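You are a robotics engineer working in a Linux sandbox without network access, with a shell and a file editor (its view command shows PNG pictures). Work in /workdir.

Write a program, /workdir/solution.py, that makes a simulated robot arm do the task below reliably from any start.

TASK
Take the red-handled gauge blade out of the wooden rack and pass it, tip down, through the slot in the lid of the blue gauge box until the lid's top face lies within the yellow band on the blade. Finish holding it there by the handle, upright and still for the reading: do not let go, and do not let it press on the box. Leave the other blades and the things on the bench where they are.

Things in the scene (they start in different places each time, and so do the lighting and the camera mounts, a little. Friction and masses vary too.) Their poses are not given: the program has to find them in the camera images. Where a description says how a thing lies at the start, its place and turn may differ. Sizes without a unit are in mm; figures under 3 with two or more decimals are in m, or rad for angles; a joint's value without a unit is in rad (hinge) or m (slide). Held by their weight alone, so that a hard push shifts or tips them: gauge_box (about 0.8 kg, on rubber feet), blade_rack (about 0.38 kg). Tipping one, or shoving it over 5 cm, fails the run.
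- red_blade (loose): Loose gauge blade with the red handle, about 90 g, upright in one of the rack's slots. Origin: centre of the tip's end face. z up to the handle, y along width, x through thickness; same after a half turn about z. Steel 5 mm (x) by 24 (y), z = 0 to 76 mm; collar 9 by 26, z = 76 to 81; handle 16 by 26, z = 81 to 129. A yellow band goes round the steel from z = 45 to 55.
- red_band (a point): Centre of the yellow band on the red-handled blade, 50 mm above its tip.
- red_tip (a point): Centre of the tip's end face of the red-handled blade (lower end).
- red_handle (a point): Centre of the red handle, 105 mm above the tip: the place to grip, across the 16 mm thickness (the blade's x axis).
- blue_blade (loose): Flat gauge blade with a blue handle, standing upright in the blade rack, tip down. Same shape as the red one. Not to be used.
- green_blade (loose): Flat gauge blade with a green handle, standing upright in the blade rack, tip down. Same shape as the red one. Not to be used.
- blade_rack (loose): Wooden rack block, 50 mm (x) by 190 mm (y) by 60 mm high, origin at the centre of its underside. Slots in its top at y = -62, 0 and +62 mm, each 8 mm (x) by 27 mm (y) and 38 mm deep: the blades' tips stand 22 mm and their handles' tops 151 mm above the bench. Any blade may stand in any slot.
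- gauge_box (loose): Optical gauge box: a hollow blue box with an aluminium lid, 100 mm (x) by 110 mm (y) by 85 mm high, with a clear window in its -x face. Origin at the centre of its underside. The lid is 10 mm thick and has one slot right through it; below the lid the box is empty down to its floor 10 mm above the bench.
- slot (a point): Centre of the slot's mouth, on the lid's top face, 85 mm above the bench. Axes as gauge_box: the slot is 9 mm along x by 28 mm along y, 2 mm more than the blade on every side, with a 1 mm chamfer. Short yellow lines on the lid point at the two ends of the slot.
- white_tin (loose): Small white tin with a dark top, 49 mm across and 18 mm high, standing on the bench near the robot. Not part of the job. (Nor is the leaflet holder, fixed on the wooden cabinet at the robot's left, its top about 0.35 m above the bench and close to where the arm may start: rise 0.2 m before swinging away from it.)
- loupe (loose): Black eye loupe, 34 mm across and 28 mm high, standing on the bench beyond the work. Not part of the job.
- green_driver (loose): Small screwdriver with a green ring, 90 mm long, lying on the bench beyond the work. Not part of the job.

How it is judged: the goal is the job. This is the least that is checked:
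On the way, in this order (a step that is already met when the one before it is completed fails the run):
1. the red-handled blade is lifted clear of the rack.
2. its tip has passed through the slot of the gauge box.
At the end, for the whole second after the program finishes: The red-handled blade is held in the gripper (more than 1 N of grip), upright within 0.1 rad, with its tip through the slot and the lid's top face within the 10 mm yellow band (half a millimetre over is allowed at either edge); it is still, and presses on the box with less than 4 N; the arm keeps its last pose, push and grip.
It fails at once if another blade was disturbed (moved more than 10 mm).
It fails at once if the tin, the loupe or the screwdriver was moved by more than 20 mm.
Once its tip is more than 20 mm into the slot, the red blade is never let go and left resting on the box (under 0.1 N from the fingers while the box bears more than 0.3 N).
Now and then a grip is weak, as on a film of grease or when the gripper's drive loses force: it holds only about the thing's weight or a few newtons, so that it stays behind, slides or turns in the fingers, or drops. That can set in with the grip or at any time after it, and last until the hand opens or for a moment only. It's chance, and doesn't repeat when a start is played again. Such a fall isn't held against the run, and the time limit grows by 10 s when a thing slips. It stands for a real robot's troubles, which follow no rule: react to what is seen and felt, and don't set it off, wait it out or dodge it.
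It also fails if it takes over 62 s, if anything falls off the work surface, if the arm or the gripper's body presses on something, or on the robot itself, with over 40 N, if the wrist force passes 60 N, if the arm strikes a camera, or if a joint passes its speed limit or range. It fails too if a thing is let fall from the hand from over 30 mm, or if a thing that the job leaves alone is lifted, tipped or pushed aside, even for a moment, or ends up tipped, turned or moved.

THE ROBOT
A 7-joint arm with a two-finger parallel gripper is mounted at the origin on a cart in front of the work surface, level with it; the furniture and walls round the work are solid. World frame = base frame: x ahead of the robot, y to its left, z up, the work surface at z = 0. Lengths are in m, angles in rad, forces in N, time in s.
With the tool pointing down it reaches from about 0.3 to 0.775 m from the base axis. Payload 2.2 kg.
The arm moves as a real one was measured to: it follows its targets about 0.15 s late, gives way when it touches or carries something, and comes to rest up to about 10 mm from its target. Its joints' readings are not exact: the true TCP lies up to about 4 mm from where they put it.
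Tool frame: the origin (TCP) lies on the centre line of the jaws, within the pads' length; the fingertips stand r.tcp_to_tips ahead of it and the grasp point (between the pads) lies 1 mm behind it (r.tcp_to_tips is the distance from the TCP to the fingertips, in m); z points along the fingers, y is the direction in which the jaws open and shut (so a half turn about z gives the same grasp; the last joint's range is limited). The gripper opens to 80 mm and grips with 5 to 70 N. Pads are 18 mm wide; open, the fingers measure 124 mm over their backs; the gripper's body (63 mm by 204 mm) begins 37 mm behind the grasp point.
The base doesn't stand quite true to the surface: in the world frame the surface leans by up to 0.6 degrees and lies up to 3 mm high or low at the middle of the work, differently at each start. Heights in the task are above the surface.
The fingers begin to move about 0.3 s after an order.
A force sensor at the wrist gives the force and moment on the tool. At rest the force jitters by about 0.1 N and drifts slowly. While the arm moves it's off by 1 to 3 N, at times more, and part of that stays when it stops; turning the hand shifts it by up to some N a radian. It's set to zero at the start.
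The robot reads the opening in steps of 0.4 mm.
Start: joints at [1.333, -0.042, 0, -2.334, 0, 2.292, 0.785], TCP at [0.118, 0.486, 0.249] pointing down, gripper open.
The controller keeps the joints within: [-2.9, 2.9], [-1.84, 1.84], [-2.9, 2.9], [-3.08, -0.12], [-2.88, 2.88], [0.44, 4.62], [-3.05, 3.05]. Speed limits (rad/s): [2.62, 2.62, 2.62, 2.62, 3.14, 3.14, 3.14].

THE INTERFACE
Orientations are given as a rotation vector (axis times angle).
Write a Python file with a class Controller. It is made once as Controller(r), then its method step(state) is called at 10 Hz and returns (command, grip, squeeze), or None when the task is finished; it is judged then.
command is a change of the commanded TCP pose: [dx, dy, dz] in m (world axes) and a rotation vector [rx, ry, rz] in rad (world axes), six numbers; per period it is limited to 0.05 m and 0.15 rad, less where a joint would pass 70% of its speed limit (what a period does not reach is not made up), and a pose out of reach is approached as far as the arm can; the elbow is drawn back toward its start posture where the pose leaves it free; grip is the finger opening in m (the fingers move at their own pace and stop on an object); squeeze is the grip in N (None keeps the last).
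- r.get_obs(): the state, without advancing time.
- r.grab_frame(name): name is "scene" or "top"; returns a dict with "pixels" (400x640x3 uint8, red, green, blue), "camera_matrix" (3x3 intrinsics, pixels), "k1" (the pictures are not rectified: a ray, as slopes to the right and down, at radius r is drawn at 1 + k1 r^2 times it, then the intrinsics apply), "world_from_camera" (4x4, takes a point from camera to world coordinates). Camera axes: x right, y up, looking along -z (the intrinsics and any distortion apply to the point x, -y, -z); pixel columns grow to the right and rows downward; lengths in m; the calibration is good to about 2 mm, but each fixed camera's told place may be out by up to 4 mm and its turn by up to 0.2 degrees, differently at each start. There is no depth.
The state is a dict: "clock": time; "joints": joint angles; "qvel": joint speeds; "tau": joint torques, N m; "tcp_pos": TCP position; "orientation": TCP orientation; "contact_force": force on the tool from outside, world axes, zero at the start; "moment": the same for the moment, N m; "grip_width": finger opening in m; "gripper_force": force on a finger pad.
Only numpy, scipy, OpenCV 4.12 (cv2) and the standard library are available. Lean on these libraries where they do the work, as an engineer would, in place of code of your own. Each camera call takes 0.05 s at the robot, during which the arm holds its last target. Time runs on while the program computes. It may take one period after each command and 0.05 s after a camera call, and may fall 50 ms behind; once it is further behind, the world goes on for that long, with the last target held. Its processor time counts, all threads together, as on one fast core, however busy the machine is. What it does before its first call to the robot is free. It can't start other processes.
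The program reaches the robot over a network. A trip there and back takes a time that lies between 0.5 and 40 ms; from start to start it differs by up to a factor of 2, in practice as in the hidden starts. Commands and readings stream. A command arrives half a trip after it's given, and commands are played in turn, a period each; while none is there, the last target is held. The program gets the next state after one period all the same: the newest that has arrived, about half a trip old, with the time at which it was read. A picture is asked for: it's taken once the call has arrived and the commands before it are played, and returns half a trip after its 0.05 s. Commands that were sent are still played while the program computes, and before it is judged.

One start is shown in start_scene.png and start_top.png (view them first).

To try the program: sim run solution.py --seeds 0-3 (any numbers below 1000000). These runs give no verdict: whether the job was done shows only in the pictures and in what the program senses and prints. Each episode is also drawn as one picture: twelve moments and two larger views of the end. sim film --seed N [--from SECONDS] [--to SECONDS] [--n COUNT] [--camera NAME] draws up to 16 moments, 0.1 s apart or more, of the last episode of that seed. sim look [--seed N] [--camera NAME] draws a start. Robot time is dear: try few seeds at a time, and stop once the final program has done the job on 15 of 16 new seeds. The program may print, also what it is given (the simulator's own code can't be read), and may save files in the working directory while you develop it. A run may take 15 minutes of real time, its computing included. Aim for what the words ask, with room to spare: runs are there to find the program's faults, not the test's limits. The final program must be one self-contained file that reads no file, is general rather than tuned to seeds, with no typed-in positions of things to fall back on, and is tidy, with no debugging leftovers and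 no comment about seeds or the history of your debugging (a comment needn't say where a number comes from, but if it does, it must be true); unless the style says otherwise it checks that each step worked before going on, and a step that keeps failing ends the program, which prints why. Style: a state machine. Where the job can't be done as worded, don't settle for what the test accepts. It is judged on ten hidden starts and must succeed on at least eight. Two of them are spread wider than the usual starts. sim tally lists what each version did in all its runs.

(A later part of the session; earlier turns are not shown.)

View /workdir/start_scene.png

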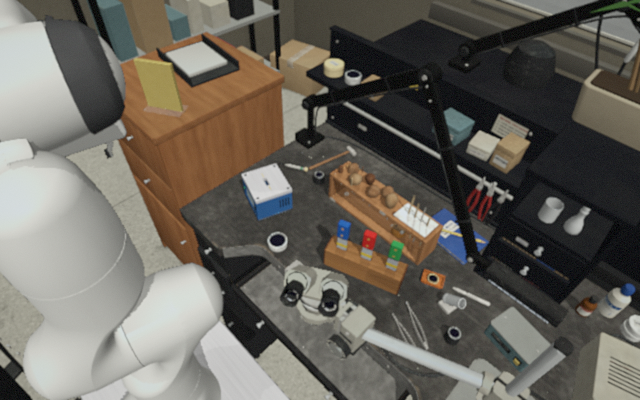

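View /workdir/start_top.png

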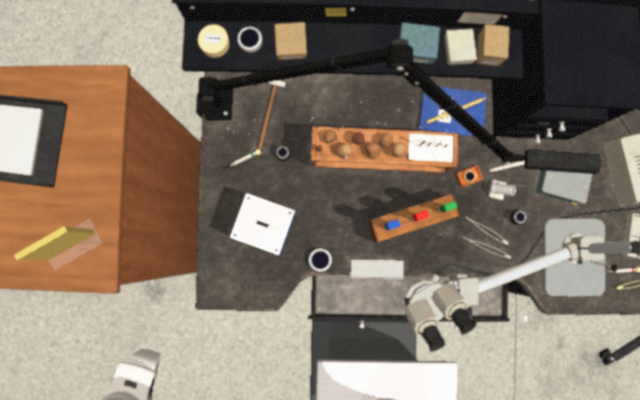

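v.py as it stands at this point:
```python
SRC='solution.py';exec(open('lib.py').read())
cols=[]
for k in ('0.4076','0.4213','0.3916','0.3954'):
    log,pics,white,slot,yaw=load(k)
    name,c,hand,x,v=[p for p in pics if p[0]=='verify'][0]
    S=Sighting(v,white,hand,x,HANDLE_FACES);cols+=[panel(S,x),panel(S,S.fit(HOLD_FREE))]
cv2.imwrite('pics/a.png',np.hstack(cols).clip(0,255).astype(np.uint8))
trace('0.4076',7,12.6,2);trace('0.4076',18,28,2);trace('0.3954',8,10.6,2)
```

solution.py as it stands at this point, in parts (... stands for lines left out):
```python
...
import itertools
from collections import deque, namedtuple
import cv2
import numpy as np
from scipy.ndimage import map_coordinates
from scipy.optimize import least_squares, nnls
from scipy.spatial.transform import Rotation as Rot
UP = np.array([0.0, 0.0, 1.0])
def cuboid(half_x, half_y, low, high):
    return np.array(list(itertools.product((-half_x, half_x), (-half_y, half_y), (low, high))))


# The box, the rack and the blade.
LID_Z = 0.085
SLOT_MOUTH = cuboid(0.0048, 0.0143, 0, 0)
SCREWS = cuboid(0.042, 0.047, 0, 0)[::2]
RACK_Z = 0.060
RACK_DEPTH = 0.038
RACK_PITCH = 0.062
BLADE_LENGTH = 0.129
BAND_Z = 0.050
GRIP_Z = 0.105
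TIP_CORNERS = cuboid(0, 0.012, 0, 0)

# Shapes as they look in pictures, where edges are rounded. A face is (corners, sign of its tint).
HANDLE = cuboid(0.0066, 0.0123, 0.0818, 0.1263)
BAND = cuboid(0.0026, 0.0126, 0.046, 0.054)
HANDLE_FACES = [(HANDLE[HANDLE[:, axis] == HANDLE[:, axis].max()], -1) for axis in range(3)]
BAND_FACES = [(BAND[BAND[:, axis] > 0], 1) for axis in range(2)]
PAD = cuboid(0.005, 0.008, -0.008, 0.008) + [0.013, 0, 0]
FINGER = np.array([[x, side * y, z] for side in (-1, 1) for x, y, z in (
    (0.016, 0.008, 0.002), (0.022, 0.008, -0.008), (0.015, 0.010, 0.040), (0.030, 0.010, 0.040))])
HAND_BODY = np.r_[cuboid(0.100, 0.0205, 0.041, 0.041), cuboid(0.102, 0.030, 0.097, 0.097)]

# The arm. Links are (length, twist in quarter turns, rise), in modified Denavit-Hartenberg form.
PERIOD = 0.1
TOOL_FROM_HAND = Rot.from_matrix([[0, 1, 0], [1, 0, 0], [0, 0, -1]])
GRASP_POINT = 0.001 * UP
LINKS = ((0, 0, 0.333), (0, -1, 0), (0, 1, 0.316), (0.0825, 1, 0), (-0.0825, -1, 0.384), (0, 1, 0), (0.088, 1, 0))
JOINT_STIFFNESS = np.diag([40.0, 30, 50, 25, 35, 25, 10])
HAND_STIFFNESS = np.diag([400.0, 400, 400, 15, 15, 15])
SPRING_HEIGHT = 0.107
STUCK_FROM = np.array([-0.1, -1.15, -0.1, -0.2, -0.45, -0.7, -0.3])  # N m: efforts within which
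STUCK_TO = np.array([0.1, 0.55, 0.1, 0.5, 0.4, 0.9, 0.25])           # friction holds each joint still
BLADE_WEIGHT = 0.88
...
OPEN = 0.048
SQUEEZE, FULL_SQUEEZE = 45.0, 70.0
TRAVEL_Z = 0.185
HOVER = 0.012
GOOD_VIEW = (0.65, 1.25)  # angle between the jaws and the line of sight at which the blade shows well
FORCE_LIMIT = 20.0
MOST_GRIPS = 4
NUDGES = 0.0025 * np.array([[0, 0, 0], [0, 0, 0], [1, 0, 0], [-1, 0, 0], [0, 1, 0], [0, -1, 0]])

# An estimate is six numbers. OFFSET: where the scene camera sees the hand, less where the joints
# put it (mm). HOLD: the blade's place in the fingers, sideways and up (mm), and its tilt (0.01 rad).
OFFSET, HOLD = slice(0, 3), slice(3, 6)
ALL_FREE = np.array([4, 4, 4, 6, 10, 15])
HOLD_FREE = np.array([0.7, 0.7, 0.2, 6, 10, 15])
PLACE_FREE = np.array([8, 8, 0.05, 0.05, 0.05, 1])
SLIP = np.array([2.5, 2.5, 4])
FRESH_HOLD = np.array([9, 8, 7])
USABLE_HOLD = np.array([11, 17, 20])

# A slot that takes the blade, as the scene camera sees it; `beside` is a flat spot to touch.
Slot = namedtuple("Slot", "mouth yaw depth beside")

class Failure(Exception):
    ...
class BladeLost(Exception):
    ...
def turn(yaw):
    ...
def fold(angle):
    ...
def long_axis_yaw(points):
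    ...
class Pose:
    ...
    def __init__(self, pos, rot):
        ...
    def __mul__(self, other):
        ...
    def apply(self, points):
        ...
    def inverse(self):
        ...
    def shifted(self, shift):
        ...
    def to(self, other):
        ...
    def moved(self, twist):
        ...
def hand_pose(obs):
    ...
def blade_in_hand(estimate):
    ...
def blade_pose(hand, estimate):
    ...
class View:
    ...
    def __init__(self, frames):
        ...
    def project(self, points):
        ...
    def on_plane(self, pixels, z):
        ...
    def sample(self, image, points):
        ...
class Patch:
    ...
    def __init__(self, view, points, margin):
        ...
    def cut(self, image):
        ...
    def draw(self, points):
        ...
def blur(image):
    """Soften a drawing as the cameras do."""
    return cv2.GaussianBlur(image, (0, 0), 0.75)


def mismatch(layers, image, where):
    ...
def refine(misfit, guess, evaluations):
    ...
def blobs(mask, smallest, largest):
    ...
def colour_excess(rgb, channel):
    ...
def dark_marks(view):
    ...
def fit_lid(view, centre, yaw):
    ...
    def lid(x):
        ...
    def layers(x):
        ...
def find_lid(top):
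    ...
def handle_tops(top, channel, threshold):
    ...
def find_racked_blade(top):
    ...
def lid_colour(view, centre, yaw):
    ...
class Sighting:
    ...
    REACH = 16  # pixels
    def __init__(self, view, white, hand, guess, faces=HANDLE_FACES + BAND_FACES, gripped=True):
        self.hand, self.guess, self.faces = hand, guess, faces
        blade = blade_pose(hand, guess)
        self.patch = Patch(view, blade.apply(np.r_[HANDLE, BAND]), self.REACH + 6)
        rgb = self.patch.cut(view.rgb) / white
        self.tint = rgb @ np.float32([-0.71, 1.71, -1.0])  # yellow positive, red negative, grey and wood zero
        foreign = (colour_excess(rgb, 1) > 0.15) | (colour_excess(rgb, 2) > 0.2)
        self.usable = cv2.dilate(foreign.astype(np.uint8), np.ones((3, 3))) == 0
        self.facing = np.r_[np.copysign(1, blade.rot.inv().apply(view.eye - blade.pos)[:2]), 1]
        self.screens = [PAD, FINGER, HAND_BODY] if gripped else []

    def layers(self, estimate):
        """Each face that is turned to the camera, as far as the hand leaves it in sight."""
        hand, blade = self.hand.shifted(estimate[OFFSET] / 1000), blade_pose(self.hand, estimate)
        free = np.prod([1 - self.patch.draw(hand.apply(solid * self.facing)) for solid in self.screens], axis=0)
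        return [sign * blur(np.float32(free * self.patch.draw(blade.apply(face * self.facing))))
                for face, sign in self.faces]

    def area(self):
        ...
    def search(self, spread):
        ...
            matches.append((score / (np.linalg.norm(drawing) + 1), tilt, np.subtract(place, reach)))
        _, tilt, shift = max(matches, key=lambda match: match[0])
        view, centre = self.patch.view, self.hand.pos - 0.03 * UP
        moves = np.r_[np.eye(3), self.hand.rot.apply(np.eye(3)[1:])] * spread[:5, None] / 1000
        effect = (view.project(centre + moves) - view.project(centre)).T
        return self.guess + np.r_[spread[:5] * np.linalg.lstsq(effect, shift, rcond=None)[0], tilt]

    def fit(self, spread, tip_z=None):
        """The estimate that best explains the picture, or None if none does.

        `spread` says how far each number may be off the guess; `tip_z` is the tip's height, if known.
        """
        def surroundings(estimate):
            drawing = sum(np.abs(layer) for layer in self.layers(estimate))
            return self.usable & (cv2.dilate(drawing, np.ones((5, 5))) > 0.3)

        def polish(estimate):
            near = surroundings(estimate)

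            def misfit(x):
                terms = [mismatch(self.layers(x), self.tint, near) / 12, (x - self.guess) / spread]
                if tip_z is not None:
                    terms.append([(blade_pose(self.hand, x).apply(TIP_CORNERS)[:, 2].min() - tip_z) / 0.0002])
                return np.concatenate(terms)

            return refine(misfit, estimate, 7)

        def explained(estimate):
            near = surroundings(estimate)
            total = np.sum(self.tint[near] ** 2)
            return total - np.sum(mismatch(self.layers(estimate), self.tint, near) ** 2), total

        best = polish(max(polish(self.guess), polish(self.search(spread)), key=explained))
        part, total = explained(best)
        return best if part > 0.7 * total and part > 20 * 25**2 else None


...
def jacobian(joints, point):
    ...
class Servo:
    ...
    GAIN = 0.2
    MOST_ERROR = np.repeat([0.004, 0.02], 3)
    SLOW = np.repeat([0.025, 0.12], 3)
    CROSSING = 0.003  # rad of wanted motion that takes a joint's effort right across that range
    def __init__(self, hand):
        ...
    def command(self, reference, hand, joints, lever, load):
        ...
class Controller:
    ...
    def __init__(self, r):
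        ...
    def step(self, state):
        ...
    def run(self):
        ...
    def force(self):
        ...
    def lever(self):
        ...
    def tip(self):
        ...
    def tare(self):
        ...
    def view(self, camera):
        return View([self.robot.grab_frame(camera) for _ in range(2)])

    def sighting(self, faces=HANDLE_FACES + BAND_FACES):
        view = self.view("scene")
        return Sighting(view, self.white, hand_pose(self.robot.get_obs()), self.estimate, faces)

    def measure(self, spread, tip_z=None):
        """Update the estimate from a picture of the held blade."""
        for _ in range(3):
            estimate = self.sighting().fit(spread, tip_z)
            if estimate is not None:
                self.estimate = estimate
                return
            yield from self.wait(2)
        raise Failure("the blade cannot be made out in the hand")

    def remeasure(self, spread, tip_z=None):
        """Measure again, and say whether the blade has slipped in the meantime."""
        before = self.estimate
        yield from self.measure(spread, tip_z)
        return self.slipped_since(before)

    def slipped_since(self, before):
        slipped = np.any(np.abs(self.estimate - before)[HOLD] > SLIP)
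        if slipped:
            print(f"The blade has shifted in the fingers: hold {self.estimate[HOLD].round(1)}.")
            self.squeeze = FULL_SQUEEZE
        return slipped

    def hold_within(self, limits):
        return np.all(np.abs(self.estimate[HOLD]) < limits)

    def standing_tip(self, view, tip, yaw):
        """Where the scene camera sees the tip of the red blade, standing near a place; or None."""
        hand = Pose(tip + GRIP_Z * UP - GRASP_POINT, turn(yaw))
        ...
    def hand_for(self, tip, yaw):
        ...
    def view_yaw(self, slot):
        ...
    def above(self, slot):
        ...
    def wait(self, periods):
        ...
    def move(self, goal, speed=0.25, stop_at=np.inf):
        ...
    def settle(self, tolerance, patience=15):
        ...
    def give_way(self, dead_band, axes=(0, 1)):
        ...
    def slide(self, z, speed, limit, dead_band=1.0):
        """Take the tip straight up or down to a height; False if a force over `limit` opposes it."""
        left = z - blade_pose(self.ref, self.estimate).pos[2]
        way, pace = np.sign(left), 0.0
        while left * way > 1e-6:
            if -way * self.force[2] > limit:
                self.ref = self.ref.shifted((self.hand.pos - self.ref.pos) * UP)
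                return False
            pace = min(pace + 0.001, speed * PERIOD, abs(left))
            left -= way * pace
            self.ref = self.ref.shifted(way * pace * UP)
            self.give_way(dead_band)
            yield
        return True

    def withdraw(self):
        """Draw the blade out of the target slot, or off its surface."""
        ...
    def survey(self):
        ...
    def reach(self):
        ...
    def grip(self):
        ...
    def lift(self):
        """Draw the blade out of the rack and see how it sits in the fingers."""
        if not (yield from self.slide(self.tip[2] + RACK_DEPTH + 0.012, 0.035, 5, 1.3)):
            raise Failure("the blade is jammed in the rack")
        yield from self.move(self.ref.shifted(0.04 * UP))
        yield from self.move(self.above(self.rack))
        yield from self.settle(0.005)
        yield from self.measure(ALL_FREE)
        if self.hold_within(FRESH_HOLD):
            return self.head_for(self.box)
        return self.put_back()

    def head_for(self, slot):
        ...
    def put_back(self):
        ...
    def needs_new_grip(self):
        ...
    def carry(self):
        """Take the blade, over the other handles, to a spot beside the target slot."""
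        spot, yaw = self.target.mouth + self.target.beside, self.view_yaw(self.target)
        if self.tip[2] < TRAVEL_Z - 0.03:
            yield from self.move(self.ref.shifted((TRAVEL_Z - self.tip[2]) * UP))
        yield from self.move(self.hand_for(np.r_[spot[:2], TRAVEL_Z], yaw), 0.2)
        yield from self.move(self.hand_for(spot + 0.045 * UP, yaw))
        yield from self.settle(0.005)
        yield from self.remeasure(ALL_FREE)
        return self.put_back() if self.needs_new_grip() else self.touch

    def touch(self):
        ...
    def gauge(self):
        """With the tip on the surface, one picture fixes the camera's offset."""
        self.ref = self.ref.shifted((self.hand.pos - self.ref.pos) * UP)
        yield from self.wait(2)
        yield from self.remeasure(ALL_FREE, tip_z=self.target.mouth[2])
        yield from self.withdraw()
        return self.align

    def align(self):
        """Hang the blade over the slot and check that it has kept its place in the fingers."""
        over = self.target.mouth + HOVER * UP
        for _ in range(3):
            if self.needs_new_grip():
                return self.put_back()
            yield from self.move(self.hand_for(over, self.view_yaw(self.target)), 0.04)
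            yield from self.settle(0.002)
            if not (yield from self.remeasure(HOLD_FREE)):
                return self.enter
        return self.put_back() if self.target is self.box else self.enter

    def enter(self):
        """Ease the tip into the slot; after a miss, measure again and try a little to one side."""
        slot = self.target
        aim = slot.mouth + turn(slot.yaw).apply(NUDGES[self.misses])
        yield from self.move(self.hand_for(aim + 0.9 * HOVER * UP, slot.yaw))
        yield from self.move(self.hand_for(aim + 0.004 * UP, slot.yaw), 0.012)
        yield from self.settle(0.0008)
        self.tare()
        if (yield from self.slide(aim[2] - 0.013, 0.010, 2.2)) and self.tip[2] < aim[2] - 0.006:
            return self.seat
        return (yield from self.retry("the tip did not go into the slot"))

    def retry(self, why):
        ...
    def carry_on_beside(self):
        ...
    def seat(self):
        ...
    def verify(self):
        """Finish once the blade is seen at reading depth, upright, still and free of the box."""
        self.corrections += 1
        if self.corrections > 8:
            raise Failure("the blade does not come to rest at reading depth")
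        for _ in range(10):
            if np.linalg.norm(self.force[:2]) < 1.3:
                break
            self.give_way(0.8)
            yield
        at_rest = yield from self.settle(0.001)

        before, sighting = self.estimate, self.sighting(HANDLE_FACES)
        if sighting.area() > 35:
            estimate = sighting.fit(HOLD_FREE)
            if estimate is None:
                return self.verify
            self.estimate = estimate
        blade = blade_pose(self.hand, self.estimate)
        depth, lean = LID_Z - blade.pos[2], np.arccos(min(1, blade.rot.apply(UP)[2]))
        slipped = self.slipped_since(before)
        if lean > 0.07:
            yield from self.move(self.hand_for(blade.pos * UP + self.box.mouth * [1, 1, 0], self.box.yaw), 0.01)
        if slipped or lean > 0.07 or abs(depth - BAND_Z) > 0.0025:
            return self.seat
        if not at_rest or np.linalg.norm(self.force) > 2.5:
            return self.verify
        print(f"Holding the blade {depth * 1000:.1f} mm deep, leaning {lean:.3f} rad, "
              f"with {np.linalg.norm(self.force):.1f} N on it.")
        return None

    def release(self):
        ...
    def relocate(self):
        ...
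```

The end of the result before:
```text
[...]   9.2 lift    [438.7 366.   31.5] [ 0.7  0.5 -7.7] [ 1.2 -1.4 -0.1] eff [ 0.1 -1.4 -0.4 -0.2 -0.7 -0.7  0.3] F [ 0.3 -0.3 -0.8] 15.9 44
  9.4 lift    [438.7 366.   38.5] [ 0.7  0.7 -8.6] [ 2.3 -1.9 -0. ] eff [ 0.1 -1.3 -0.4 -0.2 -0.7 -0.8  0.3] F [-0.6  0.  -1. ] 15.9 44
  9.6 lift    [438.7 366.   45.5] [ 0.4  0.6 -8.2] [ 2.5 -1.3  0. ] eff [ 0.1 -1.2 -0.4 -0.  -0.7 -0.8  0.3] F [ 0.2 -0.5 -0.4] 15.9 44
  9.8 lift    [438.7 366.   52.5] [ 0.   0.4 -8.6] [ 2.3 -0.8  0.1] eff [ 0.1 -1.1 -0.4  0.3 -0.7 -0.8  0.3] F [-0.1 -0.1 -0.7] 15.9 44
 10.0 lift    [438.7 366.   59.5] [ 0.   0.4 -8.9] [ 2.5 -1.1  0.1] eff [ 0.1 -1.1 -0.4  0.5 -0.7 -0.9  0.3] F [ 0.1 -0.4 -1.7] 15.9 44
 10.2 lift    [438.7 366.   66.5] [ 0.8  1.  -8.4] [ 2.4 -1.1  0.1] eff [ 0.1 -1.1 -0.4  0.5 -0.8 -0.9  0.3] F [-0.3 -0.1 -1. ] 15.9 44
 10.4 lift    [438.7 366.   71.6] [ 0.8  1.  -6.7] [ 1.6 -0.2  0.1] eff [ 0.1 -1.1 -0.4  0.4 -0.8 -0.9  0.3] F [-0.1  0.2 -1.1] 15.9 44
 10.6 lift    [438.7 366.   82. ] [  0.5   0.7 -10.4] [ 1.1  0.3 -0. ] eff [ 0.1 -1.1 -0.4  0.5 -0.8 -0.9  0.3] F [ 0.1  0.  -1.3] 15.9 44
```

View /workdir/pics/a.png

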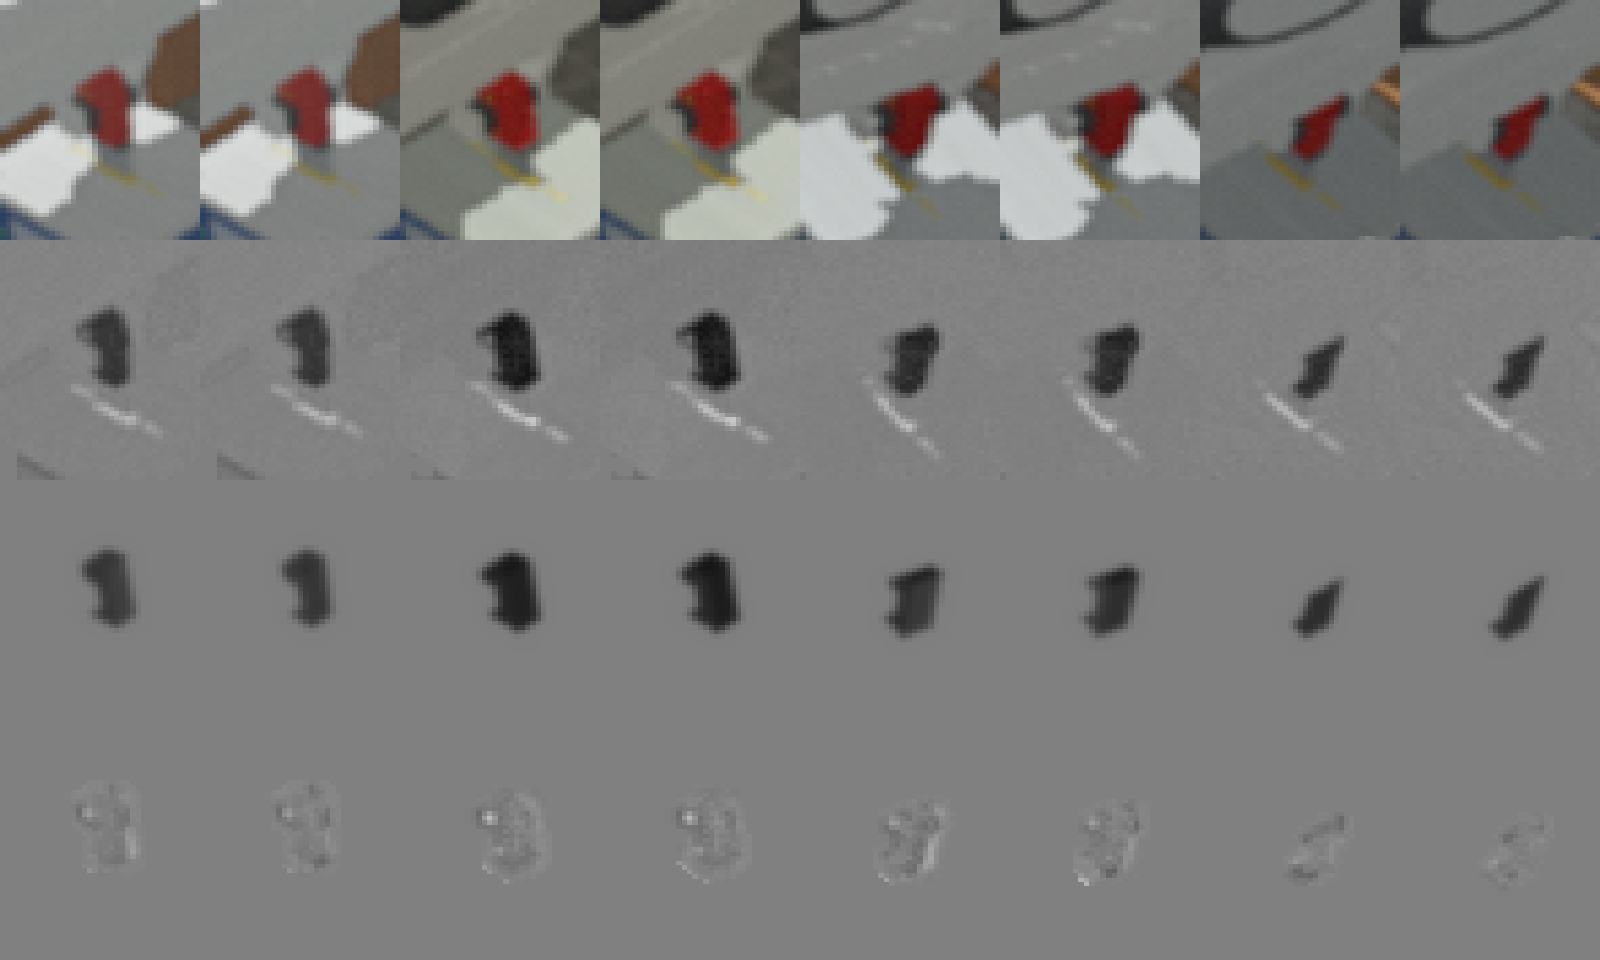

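```bash
cd /workdir; python3 - <<'E'
s=open('solution.py').read()
def rep(a,b):
    global s
    assert s.count(a)==1,a
    s=s.replace(a,b)
rep('''        self.tint = rgb @ np.float32([-0.71, 1.71, -1.0])  # yellow positive, red negative, grey and wood zero
''','''        light = 100 * (rgb / 100) ** 2.2
        self.weight = (np.maximum(rgb.mean(axis=2), 90) / 90) ** -1.2  # evens out the noise
        self.tint = self.weight * (light @ TINT)
''')
rep("return [sign * blur(np.float32(","return [sign * self.weight * blur(np.float32(")
rep("# The arm. Links","TINT = np.float32([-0.42, 1.42, -1.0])  # of linear light: yellow positive, red negative, grey and wood zero\n\n# The arm. Links")
s=s.replace("0.097, 0.097)]\n\nTINT","0.097, 0.097)]\nTINT")
rep('''    def fit(self, spread, tip_z=None):''','''    def fit(self, spread, known=None):''')
rep('''`tip_z` is the tip's height, if known.''','''`known` gives an estimate's
        misfit, in standard deviations, with something else that is known about the blade.''')
rep('''                if tip_z is not None:
                    terms.append([(blade_pose(self.hand, x).apply(TIP_CORNERS)[:, 2].min() - tip_z) / 0.0002])
                return np.concatenate(terms)
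''','''                return np.concatenate(terms + [[known(x) if known else 0]])
''')
s=s.replace("tip_z=None","known=None").replace("spread, tip_z)","spread, known)")
rep('''        self.ref = self.ref.shifted((self.hand.pos - self.ref.pos) * UP)
        yield from self.wait(2)
        yield from self.remeasure(ALL_FREE, tip_z=self.target.mouth[2])
''','''        self.ref = self.ref.shifted((self.hand.pos - self.ref.pos) * UP)
        lowest = self.hand
        for _ in range(3):
            yield
            lowest = min(lowest, self.hand, key=lambda pose: pose.pos[2])

        def off_surface(estimate):
            return (blade_pose(lowest, estimate).apply(TIP_CORNERS)[:, 2].min() - self.target.mouth[2]) / 0.0002

        yield from self.remeasure(ALL_FREE, off_surface)
''')
rep('''        yield from self.move(self.hand_for(aim + 0.9 * HOVER * UP, slot.yaw))
        yield from self.move(self.hand_for(aim + 0.004 * UP, slot.yaw), 0.012)
        yield from self.settle(0.0008)
        self.tare()
''','''        yield from self.move(self.hand_for(aim + HOVER * UP, slot.yaw))
        yield from self.settle(0.002)
        self.tare()
        if (yield from self.slide(aim[2] + 0.002, 0.010, 2.2)) and np.linalg.norm((self.tip - aim)[:2]) > 0.001:
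            yield from self.settle(0.0008)
''')
rep('''        before, sighting = self.estimate, self.sighting(HANDLE_FACES)
        if sighting.area() > 35:
            estimate = sighting.fit(HOLD_FREE)
            if estimate is None:
                return self.verify
            self.estimate = estimate
''','''        def off_centre(estimate):
            return blade_pose(self.hand, estimate).inverse().apply(self.box.mouth)[1] / 0.0006

        slipped, sighting = False, self.sighting(HANDLE_FACES)
        if sighting.area() > 35:
            estimate = sighting.fit(HOLD_FREE, off_centre)
            if estimate is None:
                return self.verify
            slipped = self.shows_slip(estimate, SLIP)
            if slipped:
                self.estimate = estimate
''')
rep("        slipped = self.slipped_since(before)\n","")
a=s.index('    def measure(');b=s.index('    def hold_within')
s=s[:a]+'''    def measure(self, spread, known=None, slip=2 * SLIP):
        """Update the estimate from a picture of the held blade; True if the blade has slipped."""
        for _ in range(3):
            estimate = self.sighting().fit(spread, known)
            if estimate is not None:
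                slipped, self.estimate = self.shows_slip(estimate, slip), estimate
                return slipped
            yield from self.wait(2)
        raise Failure("the blade cannot be made out in the hand")

    def shows_slip(self, estimate, limits):
        """Whether a new estimate has the blade elsewhere in the fingers; if so, squeeze harder."""
        slipped = np.any(np.abs(estimate - self.estimate)[HOLD] > limits)
        if slipped:
            print(f"The blade has shifted in the fingers: hold {estimate[HOLD].round(1)}.")
            self.squeeze = FULL_SQUEEZE
        return slipped

'''+s[b:]
rep("self.remeasure(HOLD_FREE)","self.measure(HOLD_FREE, slip=SLIP)")
s=s.replace("self.remeasure(","self.measure(")
rep("yield from self.measure(ALL_FREE)\n        if self.hold_within(FRESH","yield from self.measure(ALL_FREE, slip=FRESH_HOLD)\n        if self.hold_within(FRESH")
open('solution.py','w').write(s)
E
sed -i 's/tip_z/known/g' dev_tail.py
cat > v.py <<'E'
SRC='solution.py';exec(open('lib.py').read())
KS=('0.4076','0.4213','0.3916','0.3954');runs=[]
for k in KS:
    log,pics,white,slot,yaw=load(k)
    name,c,hand,x,v=[p for p in pics if p[0]=='verify'][0]
    S=Sighting(v,white,hand,x,HANDLE_FACES);print(x,S.fit(HOLD_FREE)-x,S.fit(HOLD_FREE,lambda e:blade_pose(hand,e).inverse().apply(slot.mouth)[1]/.0006)-x)
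    SS=[Sighting(v,white,hand,x) for name,c,hand,_,v in pics if name in('lift','carry','gauge','align')]+[S]
    runs.append((SS,x))
def lay(S,x,g):
    hx,hy,lo,hi,bz,by,sig,ph,pl,pt,f0,f1,fw,fb,bw,bh=g/1000
    H=cuboid(hx,hy,lo,hi);B=cuboid(.0026,by,.05-bz,.05+bz)
    faces=([(H[H[:,a]==H[:,a].max()],-1) for a in range(3)]+[(B[B[:,a]>0],1) for a in range(2)])[:len(S.faces)]
    hand=S.hand.shifted(x[:3]/1000);blade=hand*blade_in_hand(x);facing=S.facing
    pad=cuboid(.005,ph,pl,pt)+[.013,0,0]
    fin=np.array([[a,y,z] for a,h,z in((f0,fw,0.002),(.022,fw,pl),(f1,fb,.04),(.03,fb,.04)) for y in(-h,h)])
    body=np.r_[cuboid(.1,bw,bh,bh),cuboid(.102,.03,.097,.097)]
    free=1
    for o in(pad*facing,fin*facing,body): free=free*(1-S.patch.draw(hand.apply(o)))
    return [s*S.weight*cv2.GaussianBlur(free*S.patch.draw(blade.apply(f*facing)),(0,0),sig*100) for f,s in faces]
g0=np.array([6.6,12.3,81.8,126.3,4,12.6,7.5,8,-8,8,16,15,8,10,20.5,41.])
for SS,x in runs:
    for S in SS: S.near=S.usable&(cv2.dilate(sum(np.abs(l) for l in S.layers(S.fit(ALL_FREE))),np.ones((5,5)))>.3)
def mis(p):
    g=p[:16];o=[(g-g0)/2,(g[8:9]+8)*10]
    for i,(SS,x0) in enumerate(runs):
        x=p[16+9*i:22+9*i];xl=np.r_[p[22+9*i:25+9*i],x[3:]];o+=[(x-x0)/4,(xl-x)/3]
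        o+=[mismatch(lay(S,xl if j==0 else x,g),S.tint,S.near)/6 for j,S in enumerate(SS)]
    return np.concatenate(o)
p0=np.r_[g0,np.concatenate([np.r_[x,x[:3]] for _,x in runs])]
p=refine(mis,p0,25)
print(dict(zip('hx,hy,lo,hi,bz,by,sig,ph,pl,pt,f0,f1,fw,fb,bw,bh'.split(','),p[:16].round(1).tolist())),np.mean(mis(p)**2)**.5*6);print(p[16:].reshape(-1,9))
Sighting.layers=lambda S,x:lay(S,x,p[:16])
cv2.imwrite('pics/a.png',np.hstack([panel(S,p[16+9*i:22+9*i]) for i,(SS,_) in enumerate(runs) for S in SS[3:]]).clip(0,255).astype(np.uint8))
for i,(SS,_) in enumerate(runs):
    x0=p[16+9*i:22+9*i]
    for S in SS: S.guess=x0;print(i,S.fit(ALL_FREE if len(S.faces)>3 else HOLD_FREE)-x0)
E
OMP_NUM_THREADS=1 python3 v.py
```

View /workdir/pics/a.png

```text
[ 1.4  5.4 -2.3 -1.9  0.6  0.8] [ 0.  -0.   0.   0.5 -0.2 -0.2] [ 0.  -0.   0.   0.4 -0.1 -0.4]
[ 0.8  1.3 -0.5 -4.8 -0.1 -0.1] [ 0.3  0.6  0.1  0.5 -1.6 -5.8] [ 0.5  0.6  0.1  0.6 -1.8 -3.2]
[-3.6  2.8  3.1 -0.7 -1.5  1.7] [-0.1  0.6  0.   0.4 -1.6  0.4] [-0.2  0.6  0.   0.3 -0.9 -1.2]
[-0.5  1.9  0.9  1.  -0.2 -3.5] [ 0.1  0.2  0.  -0.  -3.7  1.4] [ 0.1  0.3  0.  -0.1 -2.8 -0.2]
{'hx': 6.9, 'hy': 11.9, 'lo': 81.2, 'hi': 127.2, 'bz': 5.1, 'by': 12.4, 'sig': 6.9, 'ph': 7.6, 'pl': -8.1, 'pt': 10.1, 'f0': 9.8, 'f1': 23.2, 'fw': 10.8, 'fb': 12.8, 'bw': 17.5, 'bh': 39.3} 5.664231424205872
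[[ 3.6  8.6 -6.7 -1.5  1.   0.1  3.   4.1 -3.4]
 [ 2.3  2.8 -3.6 -4.1 -0.1 -0.1  3.6  2.4 -1.7]
 [-0.5  5.4 -4.8 -0.8  0.5 -0.1 -3.   3.4  1.1]
 [ 3.   3.9 -5.7  0.8  0.7 -3.1  1.4  5.9 -5.4]]
0 [-2.1 -5.8  4.7 -0.   0.7 -0.1]
0 [-2.5 -3.7  2.4  0.5 -0.  -1.6]
0 [-0.5 -1.4  1.8  0.4 -0.6  1.1]
0 [-1.4 -1.6  2.1 -0.3  0.5 -0.7]
0 [-0.2  0.  -0.  -0.1  0.3  2.7]
1 [ 1.8 -0.1  1.6  0.1 -0.4  0. ]
1 [-0.8 -0.9 -0.3 -0.1  0.4 -0.1]
1 [ 0.8  1.  -0.8  0.   0.   0.4]
1 [ 0.3  0.4 -0.2 -0.   0.2 -0.2]
1 [-0.1  0.2  0.   0.1 -0.1 -5.2]
2 [ 1.3  4.7 -0.1  0.1  0.3 -1.1]
2 [ 0.7  0.2 -0.7  0.1 -1.6  0.6]
2 [ 0.2 -0.3  0.9  0.2 -0.8  1.3]
2 [ 1.7  0.8 -0.9 -0.2 -0.9  2.5]
2 [ 0.   0.3  0.   0.  -0.7  2.3]
3 [-0.9  4.  -0.9 -0.7 -0.  -1. ]
3 [ 0.1  0.2 -1.   0.2 -0.  -0.1]
3 [ 1.8  1.1 -2.5 -0.1  1.3 -0.5]
3 [ 0.5  0.1 -0.7  0.2  0.   0.4]
3 [-0.3 -0.1 -0.   0.1 -2.7  1.6]
```

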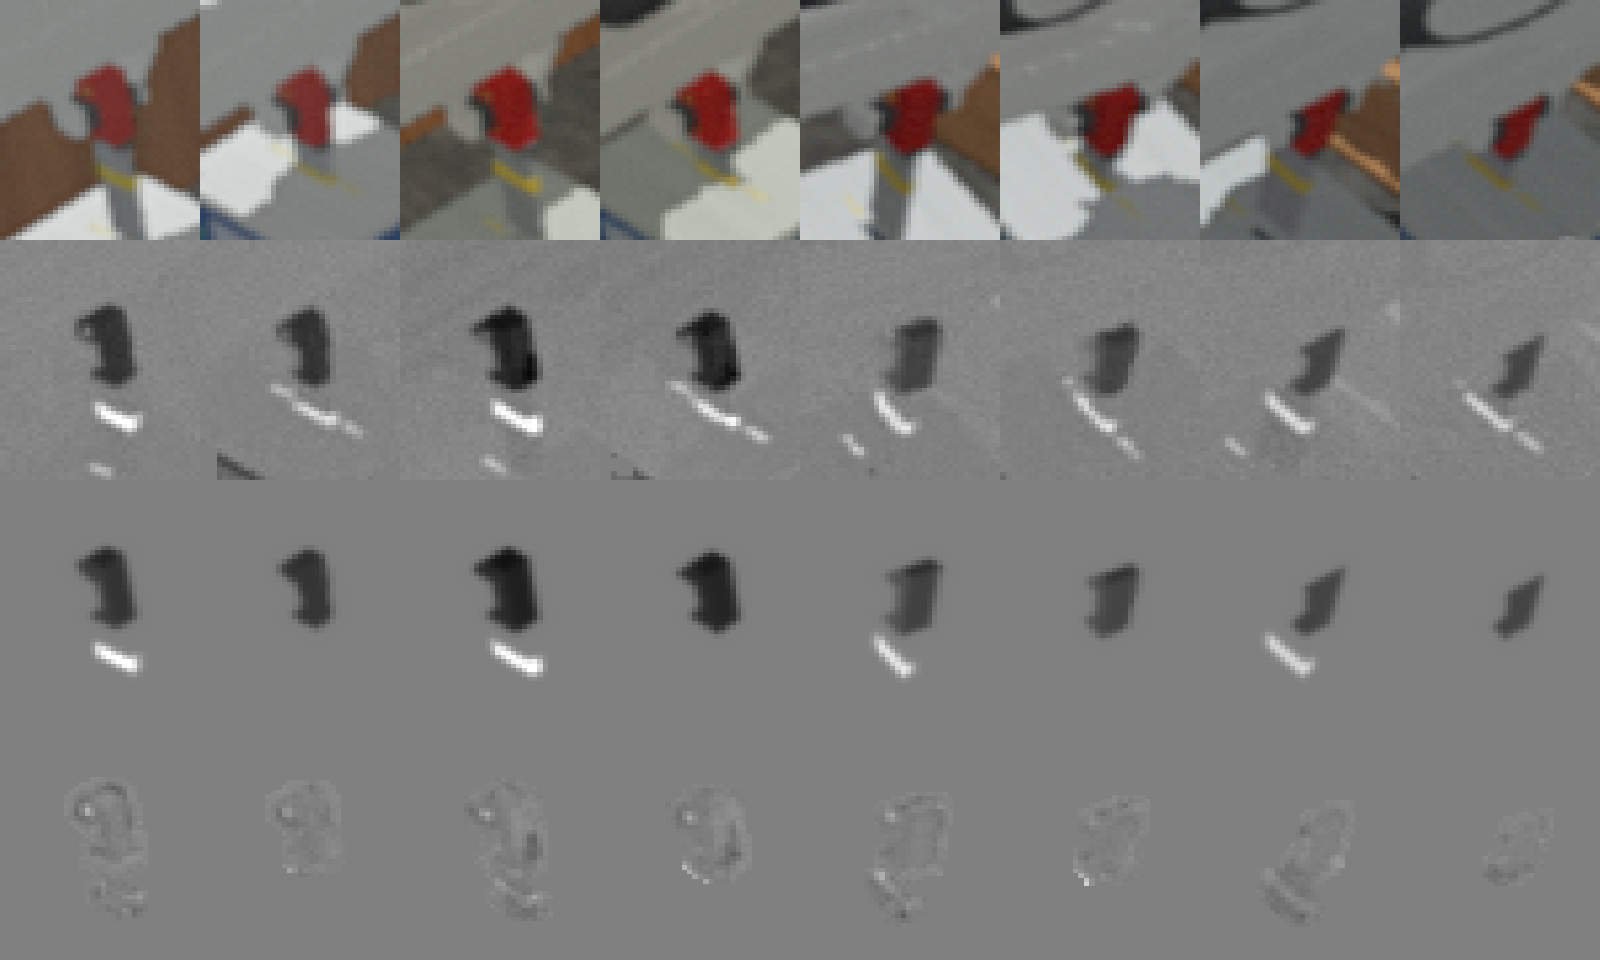

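```bash
cd /workdir; python3 - <<'E'
s=open('solution.py').read()
def rep(a,b):
    global s
    assert s.count(a)==1,a
    s=s.replace(a,b)
rep("cuboid(0.0066, 0.0123, 0.0818, 0.1263)","cuboid(0.0069, 0.0119, 0.081, 0.127)")
rep("cuboid(0.0026, 0.0126, 0.046, 0.054)","cuboid(0.0026, 0.0123, 0.045, 0.055)")
rep("cuboid(0.005, 0.008, -0.008, 0.008)","cuboid(0.005, 0.0076, -0.008, 0.010)")
rep("(0.016, 0.008, 0.002), (0.022, 0.008, -0.008), (0.015, 0.010, 0.040), (0.030, 0.010, 0.040)","(0.010, 0.0108, 0.002), (0.022, 0.0108, -0.008), (0.023, 0.0128, 0.040), (0.030, 0.0128, 0.040)")
rep("cuboid(0.100, 0.0205, 0.041, 0.041)","cuboid(0.100, 0.0175, 0.039, 0.039)")
rep("(0, 0), 0.75)","(0, 0), 0.7)")
rep("SLIP = np.array([2.5, 2.5, 4])","SLIP = np.array([3, 3, 5])")
open('solution.py','w').write(s)
E
cat solution.py dev_tail.py > dev.py; sim run dev.py --seeds 4-11 | grep -v drawn
```

```text
seed 4: ran (28.49 s, 0.54 s of it while the program computed)
  peaks (forces smoothed over 0.04 s; joint_speed as a share of its limit): {'wrist_N': 1.89, 'joint_speed': 0.23}
  printed:
          fit [-0.9  2.8  0.  -0.   0.   1.5] area 165
    3.7 reach
    7.9 grip
    9.8 lift
          fit [ 2.1  7.5 -5.1  0.1  3.6 -5.4] area 177
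    13.1 carry [  3.9 257.7 101.9] [-0.   0.1 -0.7]
          fit [ 1.6  3.9 -6.9 -0.5  3.8 -2.6] area 124
    15.8 touch [20.3 -7.3 40.3] [ 0.   0.1 -0.1]
    18.6 gauge [19.2 -5.6 -2.6] [ 0.  -0.1  1.5]
          fit [ 0.8  3.3 -5.2 -0.6  4.7 -2.1] area 115
    19.7 align [19.9 -5.1  6.7] [ 0.1 -0.2  0.4]
          fit [ 0.4  3.2 -5.2 -0.7  5.3 -1.9] area 120
    20.9 enter [-1.1 -0.  13.6] [ 0.3 -0.2  0.3]
    24.2 seat [ -0.3  -0.4 -11.3] [ 0.4 -0.1 -0.1]
    25.8 verify [ -0.5   0.  -46.7] [ 0.3 -0.2 -0.2]
          fit [-0.1  3.2 -5.2 -0.5  3.1 -1.8] area 79
    Holding the blade 50.2 mm deep, leaning 0.002 rad, with 0.2 N on it.
    26.9 end [  0.9  -0.2 -50.2] [-0.  -0.  -0.2]
    log 0.4197 [486.9 -43.3  85. ] [490.8 212.6  60. ] [-16.7 -10.7]
seed 5: ran (41.03 s, 0.72 s of it while the program computed)
  peaks (forces smoothed over 0.04 s; joint_speed as a share of its limit): {'wrist_N': 8.08, 'joint_speed': 0.23}
  printed:
          fit [ 0.4  4.2  0.  -0.   0.   3. ] area 156
    3.4 reach
    7.0 grip
    8.9 lift
          fit [ 1.1  3.7 -1.4 -0.1  1.7 -0. ] area 178
    12.2 carry [ 15.8 422.8 103.5] [ 0.2 -0.1 -0.5]
          fit [ 2.2  3.4 -3.4 -0.8  2.4  1.6] area 140
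    15.6 touch [22.   3.3 41.1] [-0.3 -0.1  0.3]
    16.8 gauge [19.2  3.9 13.3] [-0.4 -0.2  1.2]
          fit [  9.1   7.  -11.9  -0.1   0.3   1.1] area 135
    17.8 align [27.9  7.5  9.6] [ 0.  -0.1  0.3]
          fit [  9.2   7.5 -11.9  -0.5   1.8   1.1] area 133
    19.0 enter [-0.8  1.2 14.7] [ 0.1 -0.1  1. ]
    22.4 seat [ -0.1  -0.1 -11.3] [-0.5 -0.2  0.8]
    Trying again: the blade sticks in the slot.
    26.6 carry_on_beside [-1.3 -0.7  8.4] [-0.  -0.2  0. ]
    27.6 touch [20.   3.1 15.3] [ 0.1 -0.3  0.1]
    31.0 gauge [ 20.1   3.  -13.9] [-0.5 -0.3  2. ]
          fit [ 0.1  2.7 -1.6 -1.7  5.3  0.9] area 121
    32.1 align [12.2 -3.5 10.6] [-0.3 -0.8  0.2]
          fit [ 0.7  2.5 -1.6 -1.   4.   1.4] area 134
    32.9 enter [-0.1  0.5 11.4] [-0.1 -0.5  0.1]
    36.3 seat [ -0.1   0.1 -11.3] [ 0.2  0.4 -0.2]
    37.9 verify [ -0.4   0.6 -46.7] [-0.1  0.4 -0.1]
          fit [ 0.7  2.5 -1.6 -0.7  2.3  0.5] area 56
    Holding the blade 49.5 mm deep, leaning 0.000 rad, with 0.4 N on it.
    39.5 end [  0.4   0.5 -49.5] [ 0.2  0.3 -0. ]
    log 0.3855 [455.4 -38.3  85. ] [471.1 381.2  60. ] [ 8.1 -6. ]
seed 6: ran (26.44 s, 0.47 s of it while the program computed)
  peaks (forces smoothed over 0.04 s; joint_speed as a share of its limit): {'wrist_N': 2.02, 'joint_speed': 0.32}
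  printed:
          fit [ 1.9  1.9  0.   0.   0.  -0.1] area 182
    3.8 reach
    7.2 grip
    9.1 lift
          fit [ 0.5  2.7  2.2 -1.1  3.2 -0.1] area 136
    12.4 carry [ 78.3 240.3 108.1] [ 0.1  0.2 -1.3]
          fit [-0.7  1.5  2.6 -0.9  1.8  0.2] area 134
    15.0 touch [18.8 -2.6 41.1] [-0.3  0.   0.2]
    17.1 gauge [19.7 -1.9  4.3] [-0.5 -0.1  3.1]
          fit [ 3.1  3.4 -0.3 -0.9  0.6  1.8] area 119
    18.1 align [25.3  1.8  6.8] [ 0.2 -0.4  0.4]
          fit [ 2.8  3.4 -0.3 -1.2  1.5  1.4] area 128
    19.4 enter [-1.  -0.4 14. ] [0.2 0.2 0.6]
    22.7 seat [ -0.3  -0.1 -11.4] [-0.1  0.1 -0.1]
    24.3 verify [ -0.6  -0.1 -46.7] [-0.  -0.1 -0.1]
          fit [ 2.3  3.2 -0.3 -1.   1.1  2. ] area 84
    Holding the blade 50.8 mm deep, leaning 0.001 rad, with 0.0 N on it.
    24.9 end [ -0.5  -0.1 -50.8] [-0. -0. -0.]
    log 0.4041 [450.7  -7.7  85. ] [529.2 231.3  60. ] [-5.4 12.2]
seed 7: ran (28.11 s, 0.49 s of it while the program computed)
  peaks (forces smoothed over 0.04 s; joint_speed as a share of its limit): {'wrist_N': 2.01, 'joint_speed': 0.36}
  printed:
          fit [-1.3 -1.6  0.   0.   0.   1.5] area 210
    4.0 reach
    8.6 grip
    10.5 lift
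          fit [-1.3  1.7 -0.3 -1.2  0.3 -0.6] area 168
    13.8 carry [  84.8 -265.2  103. ] [ 0.3 -0.4 -0.8]
          fit [-2.   1.4 -3.4 -0.7 -0.1 -2.1] area 162
    16.4 touch [19.5 -3.9 38.5] [-0.  -0.5 -0. ]
    19.0 gauge [19.9 -4.3 -1. ] [-0.1  0.   1.3]
          fit [-1.4  2.  -3.  -0.2  0.7 -3.8] area 143
    20.0 align [21.7 -3.9  6.9] [-0.   0.2  0.1]
          fit [-1.   2.  -3.  -0.3  0.5 -4.4] area 144
    21.2 enter [ 0.2 -1.6 12.7] [0.2 0.  0.5]
    24.6 seat [ -0.1  -0.1 -11.3] [-0.2 -0.2  0.2]
    26.2 verify [ -0.3  -0.3 -46.7] [-0.1 -0.4  0.1]
          fit [-1.   2.1 -2.9 -0.8  1.  -3.2] area 108
    Holding the blade 50.8 mm deep, leaning 0.000 rad, with 0.3 N on it.
    26.6 end [ -0.1  -0.2 -50.8] [0.2 0.2 0. ]
    log 0.4049 [378.9 322.   85. ] [465.7  56.4  60. ] [-11.1  25.3]
seed 8: ran (27.96 s, 0.44 s of it while the program computed)
  peaks (forces smoothed over 0.04 s; joint_speed as a share of its limit): {'wrist_N': 1.86, 'joint_speed': 0.46}
  printed:
          fit [-0.   1.9  0.   0.   0.   1.2] area 182
    3.4 reach
    7.5 grip
    9.4 lift
          fit [ 2.5  3.2 -0.8 -0.7  1.6 -2.3] area 144
    12.7 carry [-16.2 247.9 104.1] [-0.8 -0.  -0.8]
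          fit [ 4.1  2.4 -2.8  1.2 -0.5 -2. ] area 146
    15.3 touch [22.2 -3.6 37.7] [ 0.1  0.2 -0.1]
    18.1 gauge [19.6 -4.4 -3.2] [0.1 0.  1.5]
          fit [ 3.2  1.7 -1.6  0.7  1.6 -2.5] area 119
    19.2 align [19.8 -5.4  6.4] [-0.3 -0.1  0.5]
          fit [ 3.4  1.9 -1.6  0.8  0.8 -1.2] area 123
    20.3 enter [-0.2  1.6 12. ] [ 0.1 -0.2  0.6]
    24.0 seat [ -0.2  -0.  -11.3] [-0.2 -0.3  0.2]
    25.6 verify [ -0.4  -0.1 -46.7] [ 0.5  0.5 -0.4]
          fit [ 3.   1.6 -1.7  1.6  0.6 -1.3] area 86
    Holding the blade 51.0 mm deep, leaning 0.001 rad, with 0.1 N on it.
    26.4 end [ -0.1  -0.2 -51. ] [-0. -0.  0.]
    log 0.3891 [467.2  44.5  85. ] [448.5 292.4  60. ] [-12.8  39.6]
seed 9: ran (28.52 s, 0.47 s of it while the program computed)
  peaks (forces smoothed over 0.04 s; joint_speed as a share of its limit): {'wrist_N': 1.75, 'joint_speed': 0.28}
  printed:
          fit [ 1.6 -0.9  0.   0.   0.   1. ] area 224
    4.1 reach
    8.8 grip
    10.7 lift
          fit [-3.4  1.7  4.2 -2.1 -2.4 -0. ] area 164
    14.4 carry [ -51.7 -251.1   99.8] [ 0.2 -0.2 -0.9]
          fit [-5.1  0.7  3.  -2.7 -1.2 -1.4] area 144
    17.0 touch [19.7  2.1 42.2] [ 0.3 -0.1  0.2]
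    19.4 gauge [19.9  4.   1.6] [0.1 0.1 1.6]
          fit [-2.8  3.4  2.8 -2.6 -2.3  0. ] area 133
    20.5 align [23.1  8.4  7.6] [0.3 0.1 0.8]
          fit [-2.9  3.1  2.7 -2.3 -2.  -0.8] area 139
    21.6 enter [-1.4 -1.2 13.1] [-0.3  0.   0.6]
    25.0 seat [  0.   -0.1 -11.3] [ 0.1  0.1 -0.2]
    26.6 verify [ -0.2  -0.1 -46.7] [0.2 0.2 0.2]
          fit [-2.9  3.2  2.7 -3.3 -1.2  0.9] area 95
    Holding the blade 50.6 mm deep, leaning 0.001 rad, with 0.3 N on it.
    27.0 end [  0.1   0.  -50.6] [0.1 0.1 0.2]
    log 0.3911 [519.  280.4  85. ] [470.4  30.2  60. ] [11.1  0.7]
seed 10: ran (37.93 s, 0.69 s of it while the program computed)
  peaks (forces smoothed over 0.04 s; joint_speed as a share of its limit): {'wrist_N': 7.64, 'joint_speed': 0.26}
  printed:
          fit [ 2.1  4.2  0.  -0.   0.   1.1] area 127
    3.6 reach
    6.7 grip
    8.6 lift
          fit [ 2.6  6.2  0.3 -3.3  3.5 -2.3] area 161
    11.9 carry [ 75.7 328.  106.5] [ 0.1  0.2 -0.3]
          fit [ 1.7  4.5 -1.6 -3.5  2.5 -0.4] area 140
    14.8 touch [19.   2.  39.4] [-0.  -0.   0.1]
    15.8 gauge [18.6  3.9 13.2] [ 0.4 -0.2  1.3]
          fit [  8.5   9.8 -10.7  -3.9   1.9   0.4] area 137
    16.8 align [27.3  8.8  7.3] [0.3 0.2 1.3]
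          fit [  8.4   9.9 -10.7  -3.7   2.4   0.3] area 145
    17.9 enter [-1.4  0.2 13.6] [ 0.2 -0.4  1. ]
    21.4 seat [ 0.4  0.  -9.7] [-0.5 -0.2  2.1]
    Trying again: the blade sticks in the slot.
    25.2 carry_on_beside [-0.  -0.   9.8] [-0.5 -0.1 -0.3]
    26.2 touch [20.5  1.9 14.8] [-0.   0.1 -0.1]
    29.0 gauge [20.   2.  -9.8] [ 0.1 -0.2  1.3]
          fit [ 2.6  5.  -2.3 -3.7  3.7  0.2] area 132
    30.2 align [15.7 -2.9 10.3] [ 0.3 -0.2 -0. ]
          fit [ 2.7  5.3 -2.3 -3.6  3.5 -0.3] area 139
    31.1 enter [-0.8  1.1 12.6] [-0.1  0.1  0.1]
    34.4 seat [ -0.1  -0.1 -11.3] [-0.3 -0.   0.6]
    36.0 verify [ -0.4  -0.4 -46.7] [-0.2 -0.1  0.1]
          fit [ 3.1  5.6 -2.3 -4.2  2.7  1.2] area 91
    Holding the blade 50.9 mm deep, leaning 0.001 rad, with 0.3 N on it.
    36.4 end [ -0.2  -0.4 -50.9] [-0.2  0.2  0.1]
    log 0.4074 [454.6  43.7  85. ] [531.  371.3  60. ] [  5.7 -21.7]
seed 11: ran (48.89 s, 0.89 s of it while the program computed)
  peaks (forces smoothed over 0.04 s; joint_speed as a share of its limit): {'wrist_N': 4.5, 'joint_speed': 0.29}
  printed:
          fit [-0.1 -0.6 -0.  -0.  -0.  -1.2] area 120
    3.8 reach
    7.8 grip
    9.7 lift
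          fit [ 1.2  6.  -5.5  4.7 -0.1 -8.6] area 167
    The blade has shifted in the fingers: hold [ 4.7 -0.1 -8.6].
    The blade sits badly in the fingers (hold [ 4.7 -0.1 -8.6]): back to the rack.
    13.0 carry [ -1.7   1.9 123.2] [ 0.  -0.2 -0.4]
          fit [  1.7   6.4 -12.3   4.1   1.9  -4.6] area 101
    14.8 touch [15. -7. 37.] [0.1 0.1 0.3]
    18.4 gauge [ 12.7 -10.2 -10.3] [ 0.  -0.1  1.3]
          fit [-4.2  1.4 -2.6  4.2  2.7 -7. ] area 93
    19.5 align [  6.4 -16.9   6.7] [-0.2  0.2  0.1]
          fit [-3.8  1.3 -2.7  5.   1.5 -6.5] area 95
    20.5 enter [ 0.8  1.6 10.9] [ 0.1 -0.1  0.6]
    Trying again: the tip did not go into the slot.
    23.7 carry_on_beside [1.6 0.8 8.9] [-0.5  0.6  0.1]
    24.7 touch [ 12.3 -11.4  16. ] [-0.4 -0.1 -0.1]
    26.5 gauge [ 12.4 -10.2  -0.9] [-0.2 -0.4  1.3]
          fit [-4.5  0.9 -1.8  4.6  1.6 -7.4] area 90
    27.6 align [ 12.1 -11.1   6.5] [-0.2 -0.4 -1. ]
          fit [-4.2  0.8 -1.8  5.2  1.4 -6.6] area 95
    28.5 enter [ 0.3  1.2 12.2] [-0.1 -0.1  0. ]
    Trying again: the tip did not go into the slot.
    31.8 align [1.4 1.3 9.7] [-0.4  0.2  0.2]
          fit [-3.6  1.  -1.8  6.7 -0.4 -7.9] area 94
    32.4 enter [-0.2  0.6 11.9] [-0.2 -0.2 -0.1]
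    Trying again: the tip did not go into the slot.
    36.0 align [ 3.7 -1.3  8.2] [ 0.1 -0.5  0.1]
          fit [-4.1  1.  -1.8  5.3  1.1 -7.1] area 89
    36.5 enter [-1.2 -1.6 14.7] [ 0.4 -0.2 -0.2]
    Trying again: the tip did not go into the slot.
    39.9 align [-0.3  2.   8.2] [-0.4 -0.3 -0.6]
          fit [-4.1  1.2 -1.8  5.6  1.5 -8.8] area 93
    40.6 enter [-1.3 -2.1 13.7] [ 0.4 -0.1 -0. ]
    Trying again: the tip did not go into the slot.
    43.9 align [3.1 2.7 9.9] [-0.6 -0.6 -0.3]
          fit [-4.3  1.2 -1.8  4.7  1.8 -7.1] area 88
    44.5 enter [ 0.3  0.  13.4] [-0.3 -0.4 -0. ]
    Stopped in 'enter': the tip did not go into the slot.
    47.6 end [-0.3 -1.4 10.1] [-0.5  0.5 -0.2]
    log 0.3817 [490.5 -19.   85. ] [484.1 170.8  60. ] [ -8.1 -39.4]
8 run
```

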